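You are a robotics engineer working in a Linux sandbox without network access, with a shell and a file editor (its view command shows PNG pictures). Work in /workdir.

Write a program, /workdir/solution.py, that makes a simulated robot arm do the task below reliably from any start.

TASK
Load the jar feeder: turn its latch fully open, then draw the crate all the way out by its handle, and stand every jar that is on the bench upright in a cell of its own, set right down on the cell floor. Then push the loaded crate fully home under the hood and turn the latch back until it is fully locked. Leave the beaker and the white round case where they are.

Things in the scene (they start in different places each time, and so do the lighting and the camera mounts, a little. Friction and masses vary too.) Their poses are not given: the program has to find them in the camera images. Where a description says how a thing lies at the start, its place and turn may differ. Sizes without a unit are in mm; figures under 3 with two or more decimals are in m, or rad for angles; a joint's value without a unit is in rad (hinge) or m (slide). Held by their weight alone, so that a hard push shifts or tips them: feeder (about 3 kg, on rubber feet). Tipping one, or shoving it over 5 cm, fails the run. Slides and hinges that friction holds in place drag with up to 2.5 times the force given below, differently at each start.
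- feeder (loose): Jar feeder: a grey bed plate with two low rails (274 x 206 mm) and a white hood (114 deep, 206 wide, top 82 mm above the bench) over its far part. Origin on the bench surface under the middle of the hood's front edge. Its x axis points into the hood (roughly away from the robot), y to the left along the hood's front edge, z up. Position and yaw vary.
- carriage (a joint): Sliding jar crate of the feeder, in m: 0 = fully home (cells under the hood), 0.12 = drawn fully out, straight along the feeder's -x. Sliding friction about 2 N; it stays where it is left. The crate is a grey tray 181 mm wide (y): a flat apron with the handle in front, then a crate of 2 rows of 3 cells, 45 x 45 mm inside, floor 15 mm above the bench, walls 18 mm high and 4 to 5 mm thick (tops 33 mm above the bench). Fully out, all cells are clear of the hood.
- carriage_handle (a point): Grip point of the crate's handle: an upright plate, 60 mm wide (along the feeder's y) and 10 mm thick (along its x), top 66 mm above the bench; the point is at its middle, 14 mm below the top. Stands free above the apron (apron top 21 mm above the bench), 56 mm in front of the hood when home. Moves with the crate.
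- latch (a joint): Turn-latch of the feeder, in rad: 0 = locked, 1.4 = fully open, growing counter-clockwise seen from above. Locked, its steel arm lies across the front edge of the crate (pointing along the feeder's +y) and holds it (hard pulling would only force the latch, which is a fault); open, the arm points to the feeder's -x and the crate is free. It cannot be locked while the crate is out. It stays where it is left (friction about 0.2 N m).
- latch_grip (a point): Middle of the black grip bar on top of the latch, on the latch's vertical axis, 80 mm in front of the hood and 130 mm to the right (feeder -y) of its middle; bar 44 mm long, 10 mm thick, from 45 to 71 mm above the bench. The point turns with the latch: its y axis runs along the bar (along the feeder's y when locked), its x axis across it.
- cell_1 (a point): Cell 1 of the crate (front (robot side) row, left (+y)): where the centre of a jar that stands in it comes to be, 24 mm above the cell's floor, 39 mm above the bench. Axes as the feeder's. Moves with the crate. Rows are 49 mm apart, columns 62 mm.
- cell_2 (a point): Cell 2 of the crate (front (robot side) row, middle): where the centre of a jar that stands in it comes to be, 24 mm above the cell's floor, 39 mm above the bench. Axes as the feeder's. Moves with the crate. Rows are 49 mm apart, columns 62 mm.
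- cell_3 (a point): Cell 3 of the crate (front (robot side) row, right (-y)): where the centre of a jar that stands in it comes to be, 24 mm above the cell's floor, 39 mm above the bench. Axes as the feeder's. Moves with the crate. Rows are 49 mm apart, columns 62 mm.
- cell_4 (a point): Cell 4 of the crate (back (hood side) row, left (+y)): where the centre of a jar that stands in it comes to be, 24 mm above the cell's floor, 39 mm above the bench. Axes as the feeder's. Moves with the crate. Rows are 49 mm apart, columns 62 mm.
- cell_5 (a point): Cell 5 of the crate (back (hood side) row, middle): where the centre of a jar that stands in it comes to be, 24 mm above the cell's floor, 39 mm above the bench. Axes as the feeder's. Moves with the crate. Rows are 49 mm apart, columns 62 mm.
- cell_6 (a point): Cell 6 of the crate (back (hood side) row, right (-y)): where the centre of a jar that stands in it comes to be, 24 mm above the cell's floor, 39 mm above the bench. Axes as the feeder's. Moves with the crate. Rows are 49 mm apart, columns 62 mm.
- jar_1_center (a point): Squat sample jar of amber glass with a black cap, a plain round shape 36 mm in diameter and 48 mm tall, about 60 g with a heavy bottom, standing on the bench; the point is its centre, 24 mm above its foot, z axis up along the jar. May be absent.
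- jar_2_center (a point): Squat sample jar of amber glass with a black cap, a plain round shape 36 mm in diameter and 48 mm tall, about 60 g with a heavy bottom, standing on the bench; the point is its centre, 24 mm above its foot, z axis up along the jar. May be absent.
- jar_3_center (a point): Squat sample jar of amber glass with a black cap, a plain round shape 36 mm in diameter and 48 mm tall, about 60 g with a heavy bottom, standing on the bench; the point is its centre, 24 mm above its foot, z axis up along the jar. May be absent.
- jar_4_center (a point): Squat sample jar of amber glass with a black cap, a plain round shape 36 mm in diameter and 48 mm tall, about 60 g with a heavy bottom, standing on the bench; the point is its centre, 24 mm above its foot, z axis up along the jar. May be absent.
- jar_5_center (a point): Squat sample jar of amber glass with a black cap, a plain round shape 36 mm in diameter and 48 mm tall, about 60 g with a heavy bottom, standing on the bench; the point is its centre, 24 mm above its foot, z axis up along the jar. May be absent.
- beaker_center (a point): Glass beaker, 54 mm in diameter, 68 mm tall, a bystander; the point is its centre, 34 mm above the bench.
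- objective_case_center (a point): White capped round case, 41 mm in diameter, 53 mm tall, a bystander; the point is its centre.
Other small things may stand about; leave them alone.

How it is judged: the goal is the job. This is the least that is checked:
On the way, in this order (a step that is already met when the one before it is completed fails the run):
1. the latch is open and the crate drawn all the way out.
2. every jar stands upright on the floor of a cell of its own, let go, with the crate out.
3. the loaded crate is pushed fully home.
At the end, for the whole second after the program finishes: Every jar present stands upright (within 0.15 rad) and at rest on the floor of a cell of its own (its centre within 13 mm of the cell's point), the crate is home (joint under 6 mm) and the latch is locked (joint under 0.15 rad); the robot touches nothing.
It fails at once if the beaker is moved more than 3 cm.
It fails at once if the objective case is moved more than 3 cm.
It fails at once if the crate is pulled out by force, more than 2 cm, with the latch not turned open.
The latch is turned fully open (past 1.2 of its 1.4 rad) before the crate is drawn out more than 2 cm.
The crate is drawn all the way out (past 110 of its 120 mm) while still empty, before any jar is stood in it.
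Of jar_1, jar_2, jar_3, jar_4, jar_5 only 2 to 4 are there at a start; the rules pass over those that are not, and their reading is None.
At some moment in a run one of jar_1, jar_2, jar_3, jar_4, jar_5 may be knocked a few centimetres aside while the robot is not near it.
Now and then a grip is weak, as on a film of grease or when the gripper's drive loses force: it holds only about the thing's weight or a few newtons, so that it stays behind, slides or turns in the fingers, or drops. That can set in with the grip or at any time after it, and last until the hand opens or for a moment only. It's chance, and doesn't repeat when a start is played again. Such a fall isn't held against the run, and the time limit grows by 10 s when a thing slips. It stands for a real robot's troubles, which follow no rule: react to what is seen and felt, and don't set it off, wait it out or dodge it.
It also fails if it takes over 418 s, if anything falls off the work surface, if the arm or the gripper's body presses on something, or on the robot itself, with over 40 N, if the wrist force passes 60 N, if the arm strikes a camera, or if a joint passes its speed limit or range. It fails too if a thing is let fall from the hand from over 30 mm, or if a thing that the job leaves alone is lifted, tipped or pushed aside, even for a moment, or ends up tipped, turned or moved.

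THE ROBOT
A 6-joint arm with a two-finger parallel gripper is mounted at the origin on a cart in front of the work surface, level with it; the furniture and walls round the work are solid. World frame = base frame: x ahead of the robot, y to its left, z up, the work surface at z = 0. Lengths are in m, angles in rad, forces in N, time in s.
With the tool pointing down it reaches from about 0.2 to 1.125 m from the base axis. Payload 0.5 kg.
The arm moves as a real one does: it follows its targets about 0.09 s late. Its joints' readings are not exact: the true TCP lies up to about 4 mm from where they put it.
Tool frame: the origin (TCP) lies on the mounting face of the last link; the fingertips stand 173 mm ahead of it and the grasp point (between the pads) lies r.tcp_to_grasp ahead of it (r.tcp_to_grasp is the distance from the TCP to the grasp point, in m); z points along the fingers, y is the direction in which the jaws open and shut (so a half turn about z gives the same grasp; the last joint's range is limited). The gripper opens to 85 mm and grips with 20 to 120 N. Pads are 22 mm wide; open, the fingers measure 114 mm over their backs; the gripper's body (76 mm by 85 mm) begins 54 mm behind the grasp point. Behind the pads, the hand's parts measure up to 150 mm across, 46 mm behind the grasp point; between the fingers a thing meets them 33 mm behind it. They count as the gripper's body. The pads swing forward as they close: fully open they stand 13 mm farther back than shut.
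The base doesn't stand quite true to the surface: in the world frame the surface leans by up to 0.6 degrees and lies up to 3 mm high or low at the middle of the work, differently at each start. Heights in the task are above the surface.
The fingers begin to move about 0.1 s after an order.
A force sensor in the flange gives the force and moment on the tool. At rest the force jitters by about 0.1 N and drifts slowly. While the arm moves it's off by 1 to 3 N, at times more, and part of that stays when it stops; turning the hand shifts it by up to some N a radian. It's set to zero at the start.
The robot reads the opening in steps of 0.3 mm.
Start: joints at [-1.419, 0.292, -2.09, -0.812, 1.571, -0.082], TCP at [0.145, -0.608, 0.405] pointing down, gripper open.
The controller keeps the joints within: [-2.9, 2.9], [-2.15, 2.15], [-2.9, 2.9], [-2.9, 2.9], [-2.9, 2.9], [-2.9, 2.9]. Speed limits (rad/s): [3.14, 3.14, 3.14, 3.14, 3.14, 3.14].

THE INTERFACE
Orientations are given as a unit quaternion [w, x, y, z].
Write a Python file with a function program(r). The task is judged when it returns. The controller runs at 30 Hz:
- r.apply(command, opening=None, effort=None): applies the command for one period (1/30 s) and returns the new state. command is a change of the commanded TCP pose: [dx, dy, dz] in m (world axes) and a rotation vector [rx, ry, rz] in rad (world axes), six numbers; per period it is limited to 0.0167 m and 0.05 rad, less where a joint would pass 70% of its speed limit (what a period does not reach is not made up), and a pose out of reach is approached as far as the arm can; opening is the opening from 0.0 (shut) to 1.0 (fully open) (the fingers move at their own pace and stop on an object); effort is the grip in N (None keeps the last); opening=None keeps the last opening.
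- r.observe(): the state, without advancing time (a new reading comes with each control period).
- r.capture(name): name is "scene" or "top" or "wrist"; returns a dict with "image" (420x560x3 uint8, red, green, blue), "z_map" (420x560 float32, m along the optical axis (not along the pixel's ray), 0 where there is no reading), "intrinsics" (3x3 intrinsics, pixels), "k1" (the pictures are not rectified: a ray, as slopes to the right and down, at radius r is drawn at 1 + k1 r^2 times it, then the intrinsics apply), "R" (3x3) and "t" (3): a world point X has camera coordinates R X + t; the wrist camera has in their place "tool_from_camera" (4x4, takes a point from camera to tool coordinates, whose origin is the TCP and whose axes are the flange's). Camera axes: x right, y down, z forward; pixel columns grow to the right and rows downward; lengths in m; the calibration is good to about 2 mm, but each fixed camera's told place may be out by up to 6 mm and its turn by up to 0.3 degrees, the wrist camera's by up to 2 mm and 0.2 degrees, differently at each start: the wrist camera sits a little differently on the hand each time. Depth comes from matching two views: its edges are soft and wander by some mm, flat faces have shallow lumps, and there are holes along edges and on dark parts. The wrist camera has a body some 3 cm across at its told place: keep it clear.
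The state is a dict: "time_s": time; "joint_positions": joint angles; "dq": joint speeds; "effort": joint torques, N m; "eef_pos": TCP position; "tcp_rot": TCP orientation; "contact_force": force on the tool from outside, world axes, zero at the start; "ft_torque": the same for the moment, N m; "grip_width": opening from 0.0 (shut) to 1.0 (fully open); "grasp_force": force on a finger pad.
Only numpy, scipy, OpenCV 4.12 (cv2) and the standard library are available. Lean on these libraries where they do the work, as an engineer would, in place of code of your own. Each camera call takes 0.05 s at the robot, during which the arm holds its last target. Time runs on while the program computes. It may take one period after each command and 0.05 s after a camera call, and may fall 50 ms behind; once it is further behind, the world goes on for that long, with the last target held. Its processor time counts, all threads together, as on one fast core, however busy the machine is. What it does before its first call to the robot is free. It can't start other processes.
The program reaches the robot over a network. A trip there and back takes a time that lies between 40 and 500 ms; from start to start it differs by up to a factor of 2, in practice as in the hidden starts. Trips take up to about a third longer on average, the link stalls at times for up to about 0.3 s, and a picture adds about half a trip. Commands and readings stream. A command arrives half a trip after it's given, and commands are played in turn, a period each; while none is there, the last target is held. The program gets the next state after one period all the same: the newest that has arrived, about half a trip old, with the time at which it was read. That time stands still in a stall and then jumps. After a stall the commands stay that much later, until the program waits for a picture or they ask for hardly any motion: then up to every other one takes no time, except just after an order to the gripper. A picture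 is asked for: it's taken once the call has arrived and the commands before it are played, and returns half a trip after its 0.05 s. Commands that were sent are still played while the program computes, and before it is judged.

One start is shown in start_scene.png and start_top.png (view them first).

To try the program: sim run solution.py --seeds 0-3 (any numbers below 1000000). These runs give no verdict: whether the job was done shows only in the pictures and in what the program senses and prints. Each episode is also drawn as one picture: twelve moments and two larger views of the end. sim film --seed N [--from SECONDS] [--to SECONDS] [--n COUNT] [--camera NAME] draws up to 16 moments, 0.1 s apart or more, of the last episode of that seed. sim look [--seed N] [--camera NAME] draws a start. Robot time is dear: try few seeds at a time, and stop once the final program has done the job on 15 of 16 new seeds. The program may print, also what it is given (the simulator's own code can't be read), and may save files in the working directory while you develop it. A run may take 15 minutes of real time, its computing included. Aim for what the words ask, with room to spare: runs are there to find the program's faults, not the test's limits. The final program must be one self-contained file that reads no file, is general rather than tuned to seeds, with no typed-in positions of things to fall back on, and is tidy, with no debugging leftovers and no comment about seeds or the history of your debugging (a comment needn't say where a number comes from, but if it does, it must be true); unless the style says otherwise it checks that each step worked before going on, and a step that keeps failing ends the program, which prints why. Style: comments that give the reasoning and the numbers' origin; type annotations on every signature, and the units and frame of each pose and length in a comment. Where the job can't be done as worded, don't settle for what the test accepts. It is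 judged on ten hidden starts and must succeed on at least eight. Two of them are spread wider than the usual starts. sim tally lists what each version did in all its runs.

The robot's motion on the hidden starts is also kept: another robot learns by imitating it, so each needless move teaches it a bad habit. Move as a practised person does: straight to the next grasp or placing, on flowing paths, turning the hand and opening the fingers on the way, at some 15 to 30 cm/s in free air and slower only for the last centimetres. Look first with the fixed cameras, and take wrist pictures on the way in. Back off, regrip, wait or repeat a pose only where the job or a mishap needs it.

View /workdir/start_scene.png

View /workdir/start_top.png

```bash
cd /workdir; ls -la; sim --help; sim run --help; sim look --help; sim film --help; nproc; python3 -c "import matplotlib; print(matplotlib.__version__)"
```

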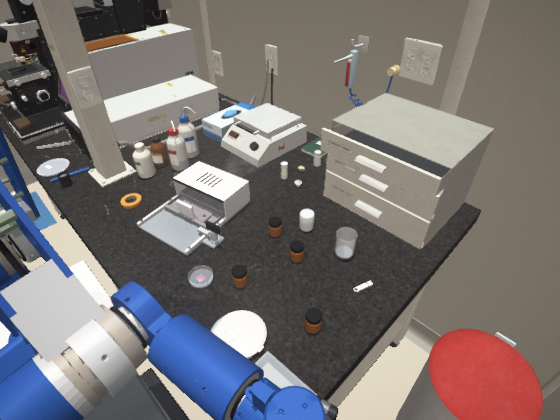

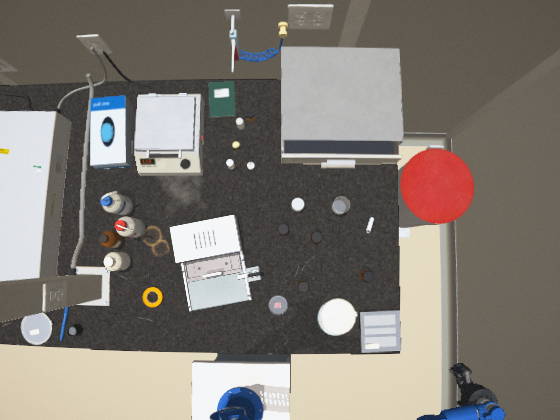

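```text
total 704
drwxr-xr-x  3 agent agent   4096 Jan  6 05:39 .
drwxr-xr-x 23 root  root    4096 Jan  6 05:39 ..
drwxr-xr-x  2 agent agent   4096 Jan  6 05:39 pics
-rw-r--r--  1 agent agent 355444 Jan  1  1970 start_scene.png
-rw-r--r--  1 agent agent 348877 Jan  1  1970 start_top.png
usage: sim [-h] {run,look,film,tally} ...

positional arguments:
  {run,look,film,tally}

options:
  -h, --help            show this help message and exit
usage: sim run [-h] [--seeds SEEDS] [--film] program

positional arguments:
  program

options:
  -h, --help     show this help message and exit
  --seeds SEEDS
  --film
usage: sim look [-h] [--seed SEED] [--camera CAMERA]

options:
  -h, --help       show this help message and exit
  --seed SEED
  --camera CAMERA
usage: sim film [-h] [--seed SEED] [--from START] [--to STOP] [--n N]
                [--camera CAMERA]

options:
  -h, --help       show this help message and exit
  --seed SEED
  --from START
  --to STOP
  --n N
  --camera CAMERA
4
Traceback (most recent call last):
  File "<string>", line 1, in <module>
    import matplotlib; print(matplotlib.__version__)
    ^^^^^^^^^^^^^^^^^
ModuleNotFoundError: No module named 'matplotlib'
```

```bash
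cd /workdir; mkdir -p dev data; cat > dev/grab.py <<'E'
import numpy as np, pickle, time, os
def program(r):
    s=r.observe(); print(s, r.tcp_to_grasp, [a for a in dir(r) if not a.startswith('_')])
    d={}
    for n in ['top','scene','wrist']:
        d[n]=r.capture(n); print(r.observe()['time_s'])
    d['top2']=r.capture('top'); d['scene2']=r.capture('scene')
    d['s']=s
    k=len([f for f in os.listdir('data') if f.startswith('g')])
    pickle.dump(d,open('data/g%d_%d.pkl'%(k,int(abs(d['top']['t'][0])*1e6)),'wb'))
    for n in ['top','scene','wrist']:
        print(n,{k:v for k,v in d[n].items() if k not in('image','z_map')})
E
time sim run dev/grab.py --seeds 0-1; ls data pics; python3 -c "import cv2,scipy,numpy;print(cv2.__version__,scipy.__version__,numpy.__version__)"
```

```text
seed 0: ran (2.98 s)
  peaks (forces smoothed over 0.04 s; joint_speed as a share of its limit): {'wrist_N': 0.15, 'joint_speed': 0.0}
  printed:
    {'time_s': 0.0, 'joint_positions': array([-1.41880224,  0.29268145, -2.0916429 , -0.8110598 ,  1.57080189,
           -0.08181106]), 'dq': array([ 0.00096003,  0.00046778, -0.00314441, -0.00014593, -0.00164031,
           -0.00071094]), 'effort': array([-1.26638704e-02, -2.26276267e+01,  1.32940612e+01, -1.77837038e+00,
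           -6.35606236e-03,  7.58172981e-03]), 'eef_pos': array([ 0.14475413, -0.60765705,  0.40359596]), 'tcp_rot': array([-0.00084353,  0.78475439, -0.61980563, -0.00090083]), 'contact_force': array([0., 0., 0.]), 'ft_torque': array([-3.92222105e-05, -5.51869032e-04,  3.33831317e-04]), 'grasp_force': 0.0, 'grip_width': 0.9999999999999999} 0.1547 ['PlanningError', 'apply', 'capture', 'observe', 'tcp_to_grasp']
    0.2333
    0.5667
    0.8833
    top {'intrinsics': array([[423.85305028,   0.        , 277.63048356],
           [  0.        , 423.85305028, 208.78507938],
           [  0.        ,   0.        ,   1.        ]]), 'k1': -0.11390276740703362, 'R': array([[ 0.00267619, -0.9999889 , -0.00387847],
           [-0.99655277, -0.00234535, -0.08292814],
           [ 0.08291812,  0.00408703, -0.99654798]]), 't': array([-0.10281659,  0.64075883,  1.33084886])}
    scene {'intrinsics': array([[347.6753319 ,   0.        , 280.19300724],
           [  0.        , 347.6753319 , 210.20784278],
           [  0.        ,   0.        ,   1.        ]]), 'k1': -0.06431198891769234, 'R': array([[ 0.71314474, -0.70035854, -0.03037274],
           [-0.4607559 , -0.43563357, -0.77325765],
           [ 0.52832621,  0.56543904, -0.63336412]]), 't': array([-0.52587337,  0.27619148,  0.74473098])}
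    wrist {'intrinsics': array([[313.23622992,   0.        , 275.83138871],
           [  0.        , 313.23622992, 212.46660516],
           [  0.        ,   0.        ,   1.        ]]), 'k1': -0.005551775921176519, 'tool_from_camera': array([[-2.05939373e-04, -9.59329833e-01, -2.82287495e-01,
             7.19820599e-02],
           [ 9.99999979e-01, -1.97407583e-04, -5.86649619e-05,
            -2.29684721e-02],
           [ 5.53356038e-07, -2.82287501e-01,  9.59329853e-01,
             3.01473015e-02],
           [ 0.00000000e+00,  0.00000000e+00,  0.00000000e+00,
             1.00000000e+00]])}
seed 1: ran (2.9 s)
  peaks (forces smoothed over 0.04 s; joint_speed as a share of its limit): {'wrist_N': 0.15, 'joint_speed': 0.0}
  printed:
    {'time_s': 0.0, 'joint_positions': array([-1.4188099 ,  0.29268921, -2.09164244, -0.81106458,  1.5707982 ,
           -0.08179751]), 'dq': array([-0.0003814 ,  0.00076663, -0.00258474,  0.00039427,  0.00167287,
            0.00102957]), 'effort': array([ 1.67290056e-01, -2.27596577e+01,  1.32356605e+01, -1.77296568e+00,
            2.18395794e-02,  1.76312662e-02]), 'eef_pos': array([ 0.14474958, -0.60765977,  0.40359204]), 'tcp_rot': array([-0.00084304,  0.78474782, -0.61981395, -0.00090301]), 'contact_force': array([0., 0., 0.]), 'ft_torque': array([0.00639648, 0.00426407, 0.00241026]), 'grasp_force': 0.0, 'grip_width': 0.9999999999999999} 0.1547 ['PlanningError', 'apply', 'capture', 'observe', 'tcp_to_grasp']
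    0.2333
    0.5
    0.7917
    top {'intrinsics': array([[423.85305028,   0.        , 277.63048356],
           [  0.        , 423.85305028, 208.78507938],
           [  0.        ,   0.        ,   1.        ]]), 'k1': -0.11390276740703362, 'R': array([[-0.01923969, -0.99979591,  0.0061616 ],
           [-0.99855058,  0.01890516, -0.05039188],
           [ 0.05026511, -0.00712219, -0.99871052]]), 't': array([-0.10707229,  0.60980773,  1.34271996])}
    scene {'intrinsics': array([[347.6753319 ,   0.        , 280.19300724],
           [  0.        , 347.6753319 , 210.20784278],
           [  0.        ,   0.        ,   1.        ]]), 'k1': -0.06431198891769234, 'R': array([[ 0.71734857, -0.6966596 , -0.00874262],
           [-0.44757533, -0.45117799, -0.77208467],
           [ 0.53393572,  0.55776681, -0.63545954]]), 't': array([-0.53812617,  0.28900708,  0.72090515])}
    wrist {'intrinsics': array([[313.23622992,   0.        , 275.83138871],
           [  0.        , 313.23622992, 212.46660516],
           [  0.        ,   0.        ,   1.        ]]), 'k1': -0.005551775921176519, 'tool_from_camera': array([[-2.05939373e-04, -9.59329833e-01, -2.82287495e-01,
             7.19820308e-02],
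           [ 9.99999979e-01, -1.97407583e-04, -5.86649619e-05,
            -2.29671508e-02],
           [ 5.53356038e-07, -2.82287501e-01,  9.59329853e-01,
             3.01444033e-02],
           [ 0.00000000e+00,  0.00000000e+00,  0.00000000e+00,
             1.00000000e+00]])}
2 run
data:
g0_107072.pkl
g1_102816.pkl

pics:
4.12.0 1.16.1 2.3.5

real	0m12.807s
user	0m0.028s
sys	0m0.014s
```

```bash
cd /workdir; cat > dev/grab.py <<'E'
import numpy as np, pickle
def program(r):
    d={n:r.capture(n) for n in ['top','scene']}
    f='data/g_%d.pkl'%int(abs(d['top']['t'][0])*1e6)
    pickle.dump(d,open(f,'wb')); print(f)
E
sim run dev/grab.py --seeds 2-15 | grep -E "seed|data" | paste - - > dev/map.txt; cat dev/map.txt
mv data/g0_107072.pkl data/s1.pkl; mv data/g1_102816.pkl data/s0.pkl
awk '{s=$2; sub(":","",s); system("mv "$NF" data/s"s".pkl")}' dev/map.txt; ls data
cat > dev/m.py <<'E'
import pickle,cv2,numpy as np
for cam in ['top','scene']:
  for part in range(2):
    ims=[]
    for s in range(part*8,part*8+8):
        im=pickle.load(open(f'data/s{s}.pkl','rb'))[cam]['image'][...,::-1]
        im=im[130:370,90:420] if cam=='top' else im[120:360,80:410]
        im=cv2.resize(im,None,fx=1.5,fy=1.5,interpolation=cv2.INTER_CUBIC)
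        cv2.putText(im,str(s),(5,20),0,.7,(0,255,0),2); ims.append(im)
    cv2.imwrite(f'pics/m_{cam}{part}.png',np.vstack([np.hstack(ims[:4]),np.hstack(ims[4:])]))
E
python3 dev/m.py
```

View /workdir/pics/m_top0.png

View /workdir/pics/m_top1.png

View /workdir/pics/m_scene0.png

View /workdir/pics/m_scene1.png

```text
seed 2: ran (2.25 s)	    data/g_94838.pkl
seed 3: ran (1.97 s)	    data/g_106442.pkl
seed 4: ran (2.01 s)	    data/g_102145.pkl
seed 5: ran (2.33 s)	    data/g_104353.pkl
seed 6: ran (1.97 s)	    data/g_138420.pkl
seed 7: ran (1.99 s)	    data/g_128481.pkl
seed 8: ran (2.28 s)	    data/g_106738.pkl
seed 9: ran (2.08 s)	    data/g_103651.pkl
seed 10: ran (1.88 s)	    data/g_116482.pkl
seed 11: ran (1.88 s)	    data/g_118076.pkl
seed 12: ran (1.99 s)	    data/g_134706.pkl
seed 13: ran (2.09 s)	    data/g_93688.pkl
seed 14: ran (2.16 s)	    data/g_94402.pkl
seed 15: ran (2.31 s)	    data/g_102179.pkl
s0.pkl
s1.pkl
s10.pkl
s11.pkl
s12.pkl
s13.pkl
s14.pkl
s15.pkl
s2.pkl
s3.pkl
s4.pkl
s5.pkl
s6.pkl
s7.pkl
s8.pkl
s9.pkl
```

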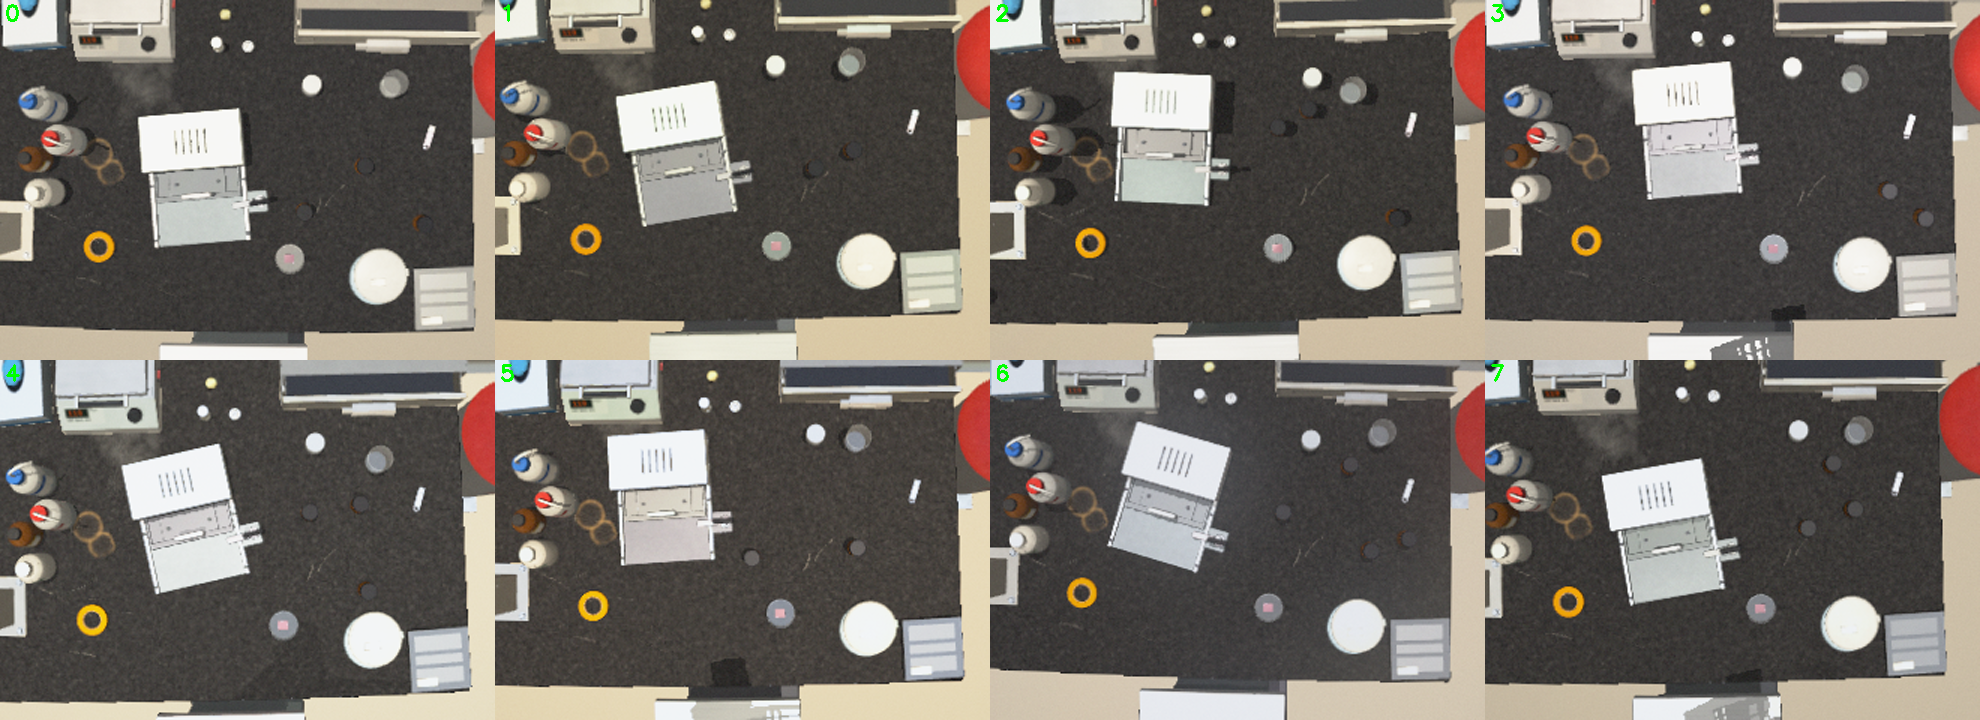

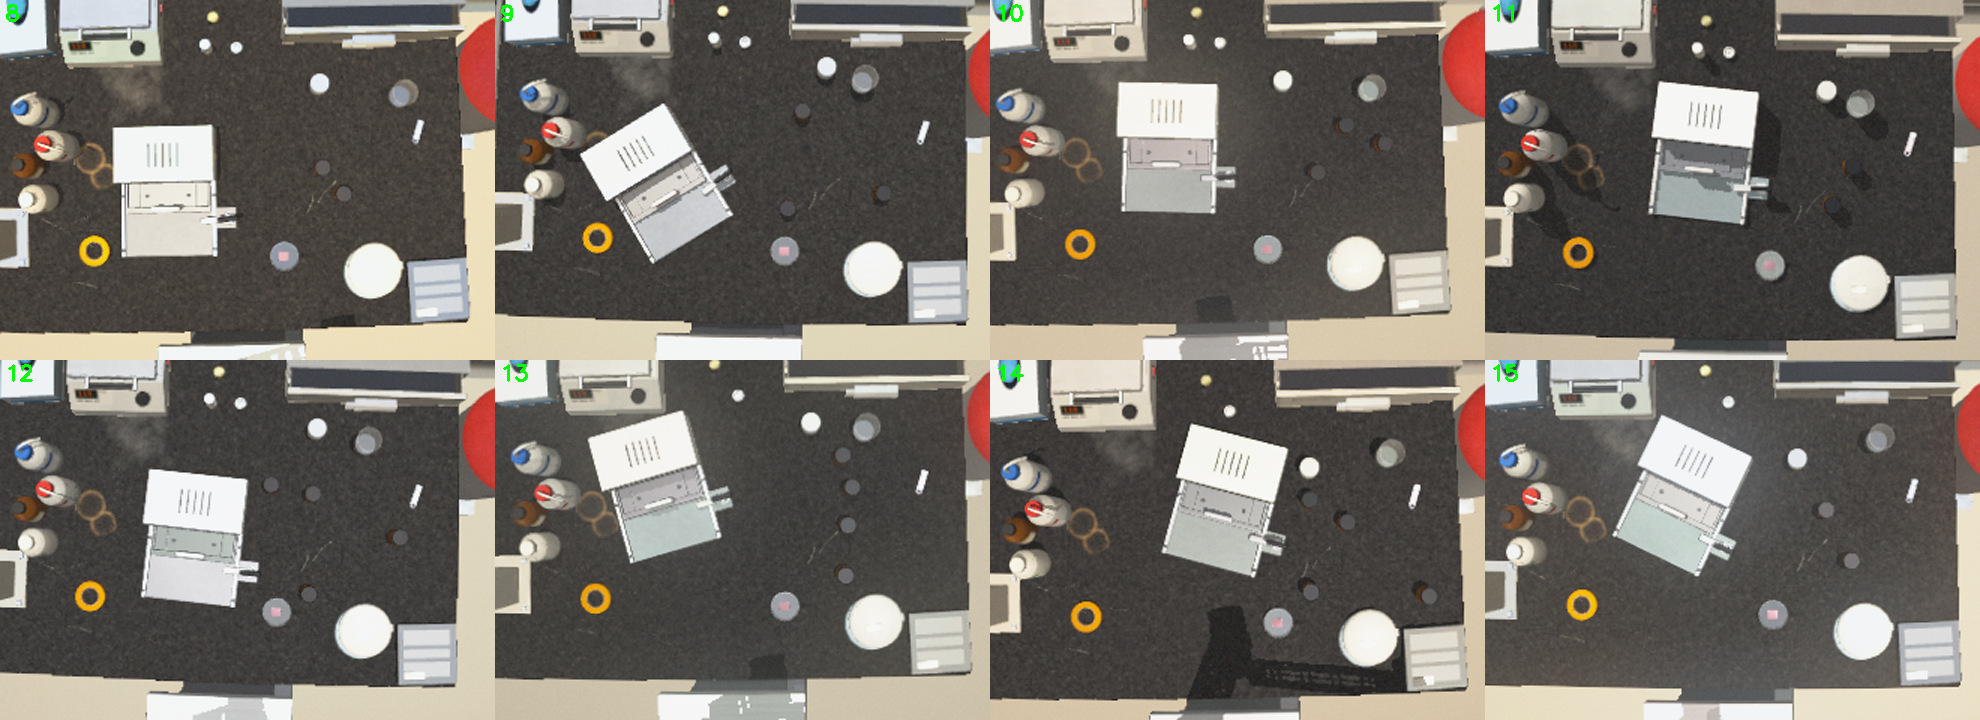

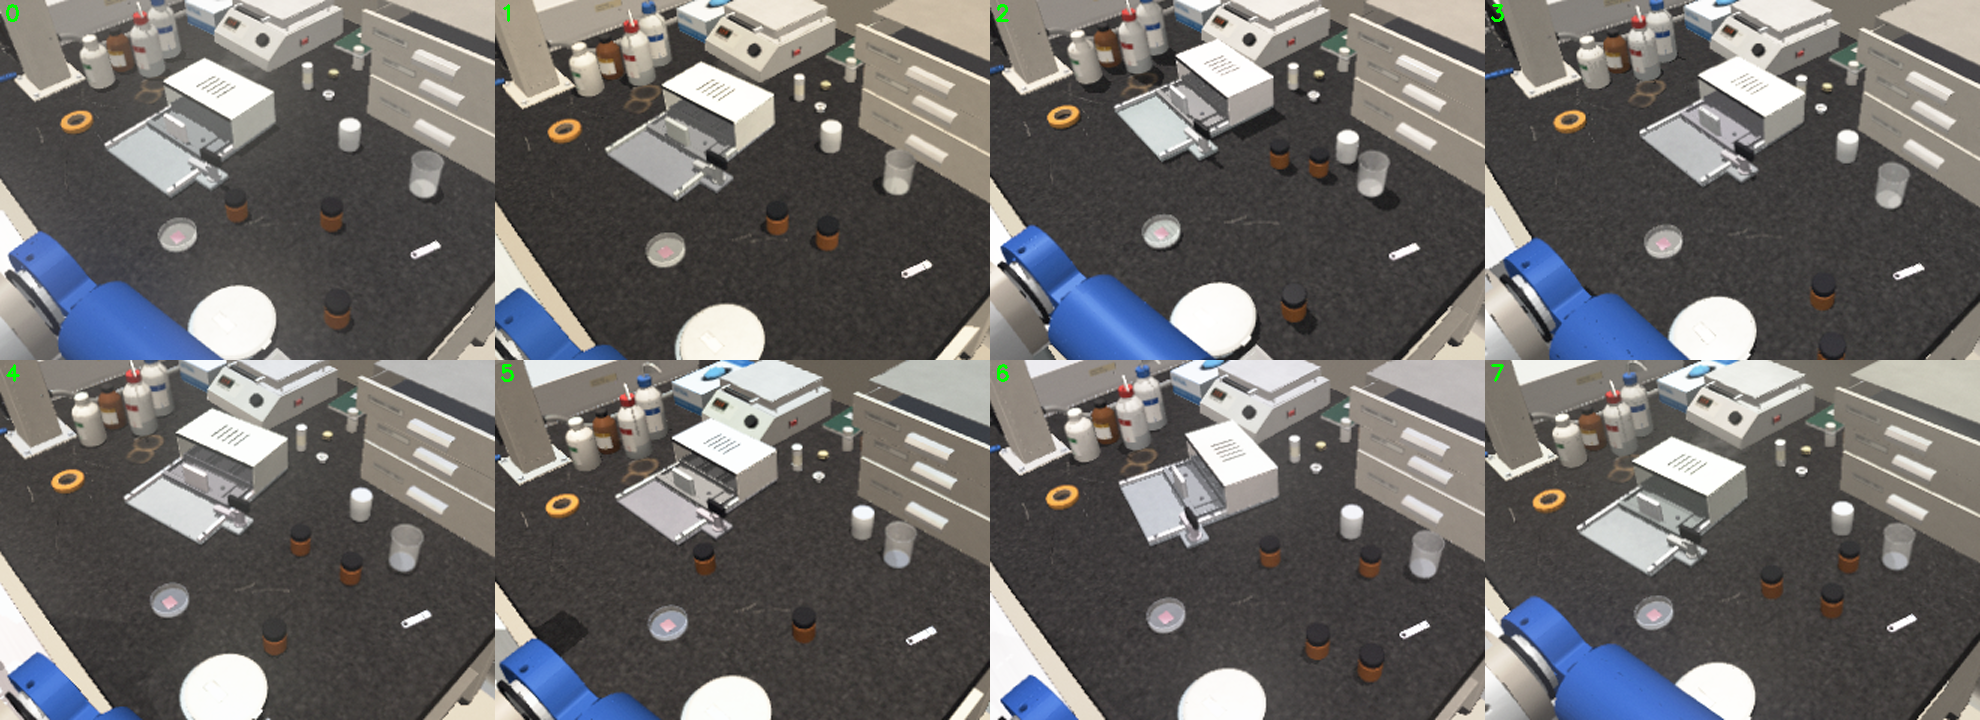

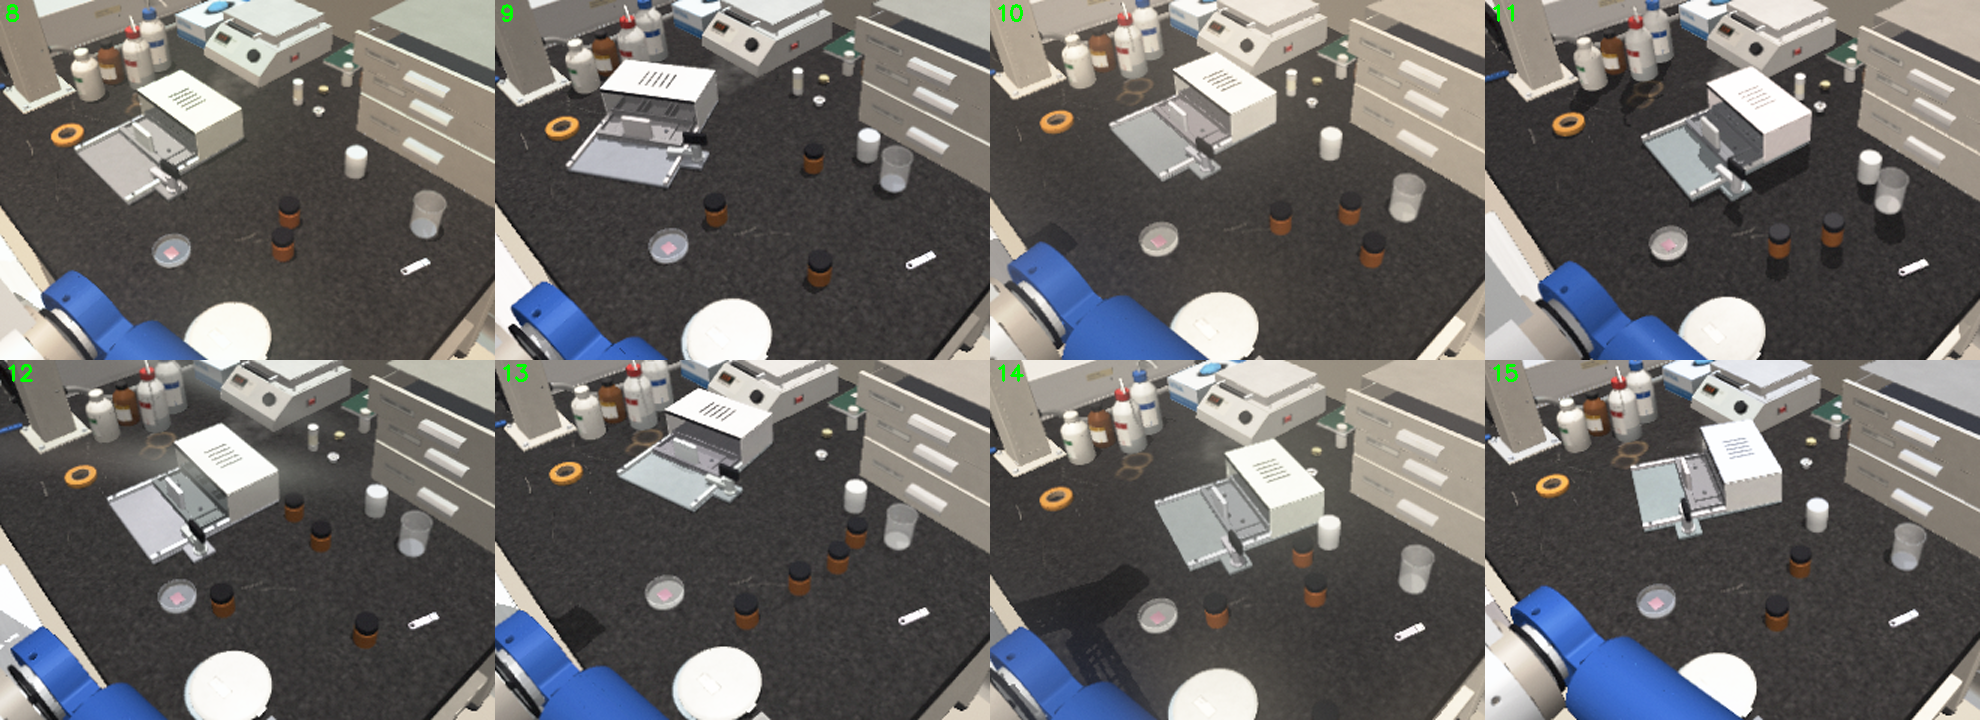

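```bash
cd /workdir; cat > dev/u.py <<'E'
import pickle,cv2,numpy as np
def load(s): return pickle.load(open(f'data/s{s}.pkl','rb'))
def cloud(c,R=None,t=None):
    K=c['intrinsics']; v,u=np.mgrid[:420,:560]
    xd=(u-K[0,2])/K[0,0]; yd=(v-K[1,2])/K[1,1]; x,y=xd,yd
    for _ in range(8):
        f=1+c['k1']*(x*x+y*y); x,y=xd/f,yd/f
    z=c['z_map']; P=np.stack([x*z,y*z,z],-1)
    if R is None: R,t=c['R'],c['t']
    return (P-t)@R, z>0
def col(h,ok,lo=-.01,hi=.1):
    im=cv2.applyColorMap(np.clip((h-lo)/(hi-lo)*255,0,255).astype(np.uint8),cv2.COLORMAP_TURBO); im[~ok]=0; return im
E
cat > dev/d.py <<'E'
from u import *
rows=[]
for s in [13,14]:
    d=load(s); r=[]
    for cam in ['top','scene']:
        P,ok=cloud(d[cam]); im=col(P[...,2],ok)
        im=im[130:370,90:420] if cam=='top' else im[120:360,80:410]
        r.append(cv2.resize(im,None,fx=3,fy=3,interpolation=cv2.INTER_NEAREST))
        print(cam,-d[cam]['R'].T@d[cam]['t'])
    rows.append(np.hstack(r))
cv2.imwrite('pics/d.png',np.vstack(rows))
# ortho
d=load(14); im=np.zeros((700,900,3),np.uint8)
for cam in ['scene','top']:
    P,ok=cloud(d[cam]); P=P[ok]; P=P[np.argsort(P[:,2])]; P=P[P[:,2]<.9]
    c=col(P[:,2][None],np.ones((1,len(P)),bool),-.02,.5)[0]
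    for p,k in zip(P,c):
        cv2.circle(im,(int(450-p[1]*500),int(600-p[0]*500)),1,k.tolist(),-1)
for x in np.arange(-.2,1.3,.2): cv2.putText(im,'%.1f'%x,(0,int(600-x*500)),0,.5,(255,255,255)); cv2.line(im,(0,int(600-x*500)),(900,int(600-x*500)),(128,128,128))
for y in np.arange(-.8,.9,.2): cv2.putText(im,'%.1f'%y,(int(450-y*500),690),0,.5,(255,255,255)); cv2.line(im,(int(450-y*500),0),(int(450-y*500),700),(128,128,128))
cv2.imwrite('pics/o.png',im)
E
PYTHONPATH=dev python3 dev/d.py
```

View /workdir/pics/d.png

View /workdir/pics/o.png

```text
Traceback (most recent call last):
  File "/workdir/dev/d.py", line 1, in <module>
    from u import *
  File "/workdir/dev/u.py", line 1, in <module>
    import pickle,cv2,numpy as np
ModuleNotFoundError: No module named 'cv2'
```

```text
The path /workdir/pics/d.png does not exist. Please provide a valid path.
```

```text
The path /workdir/pics/o.png does not exist. Please provide a valid path.
```

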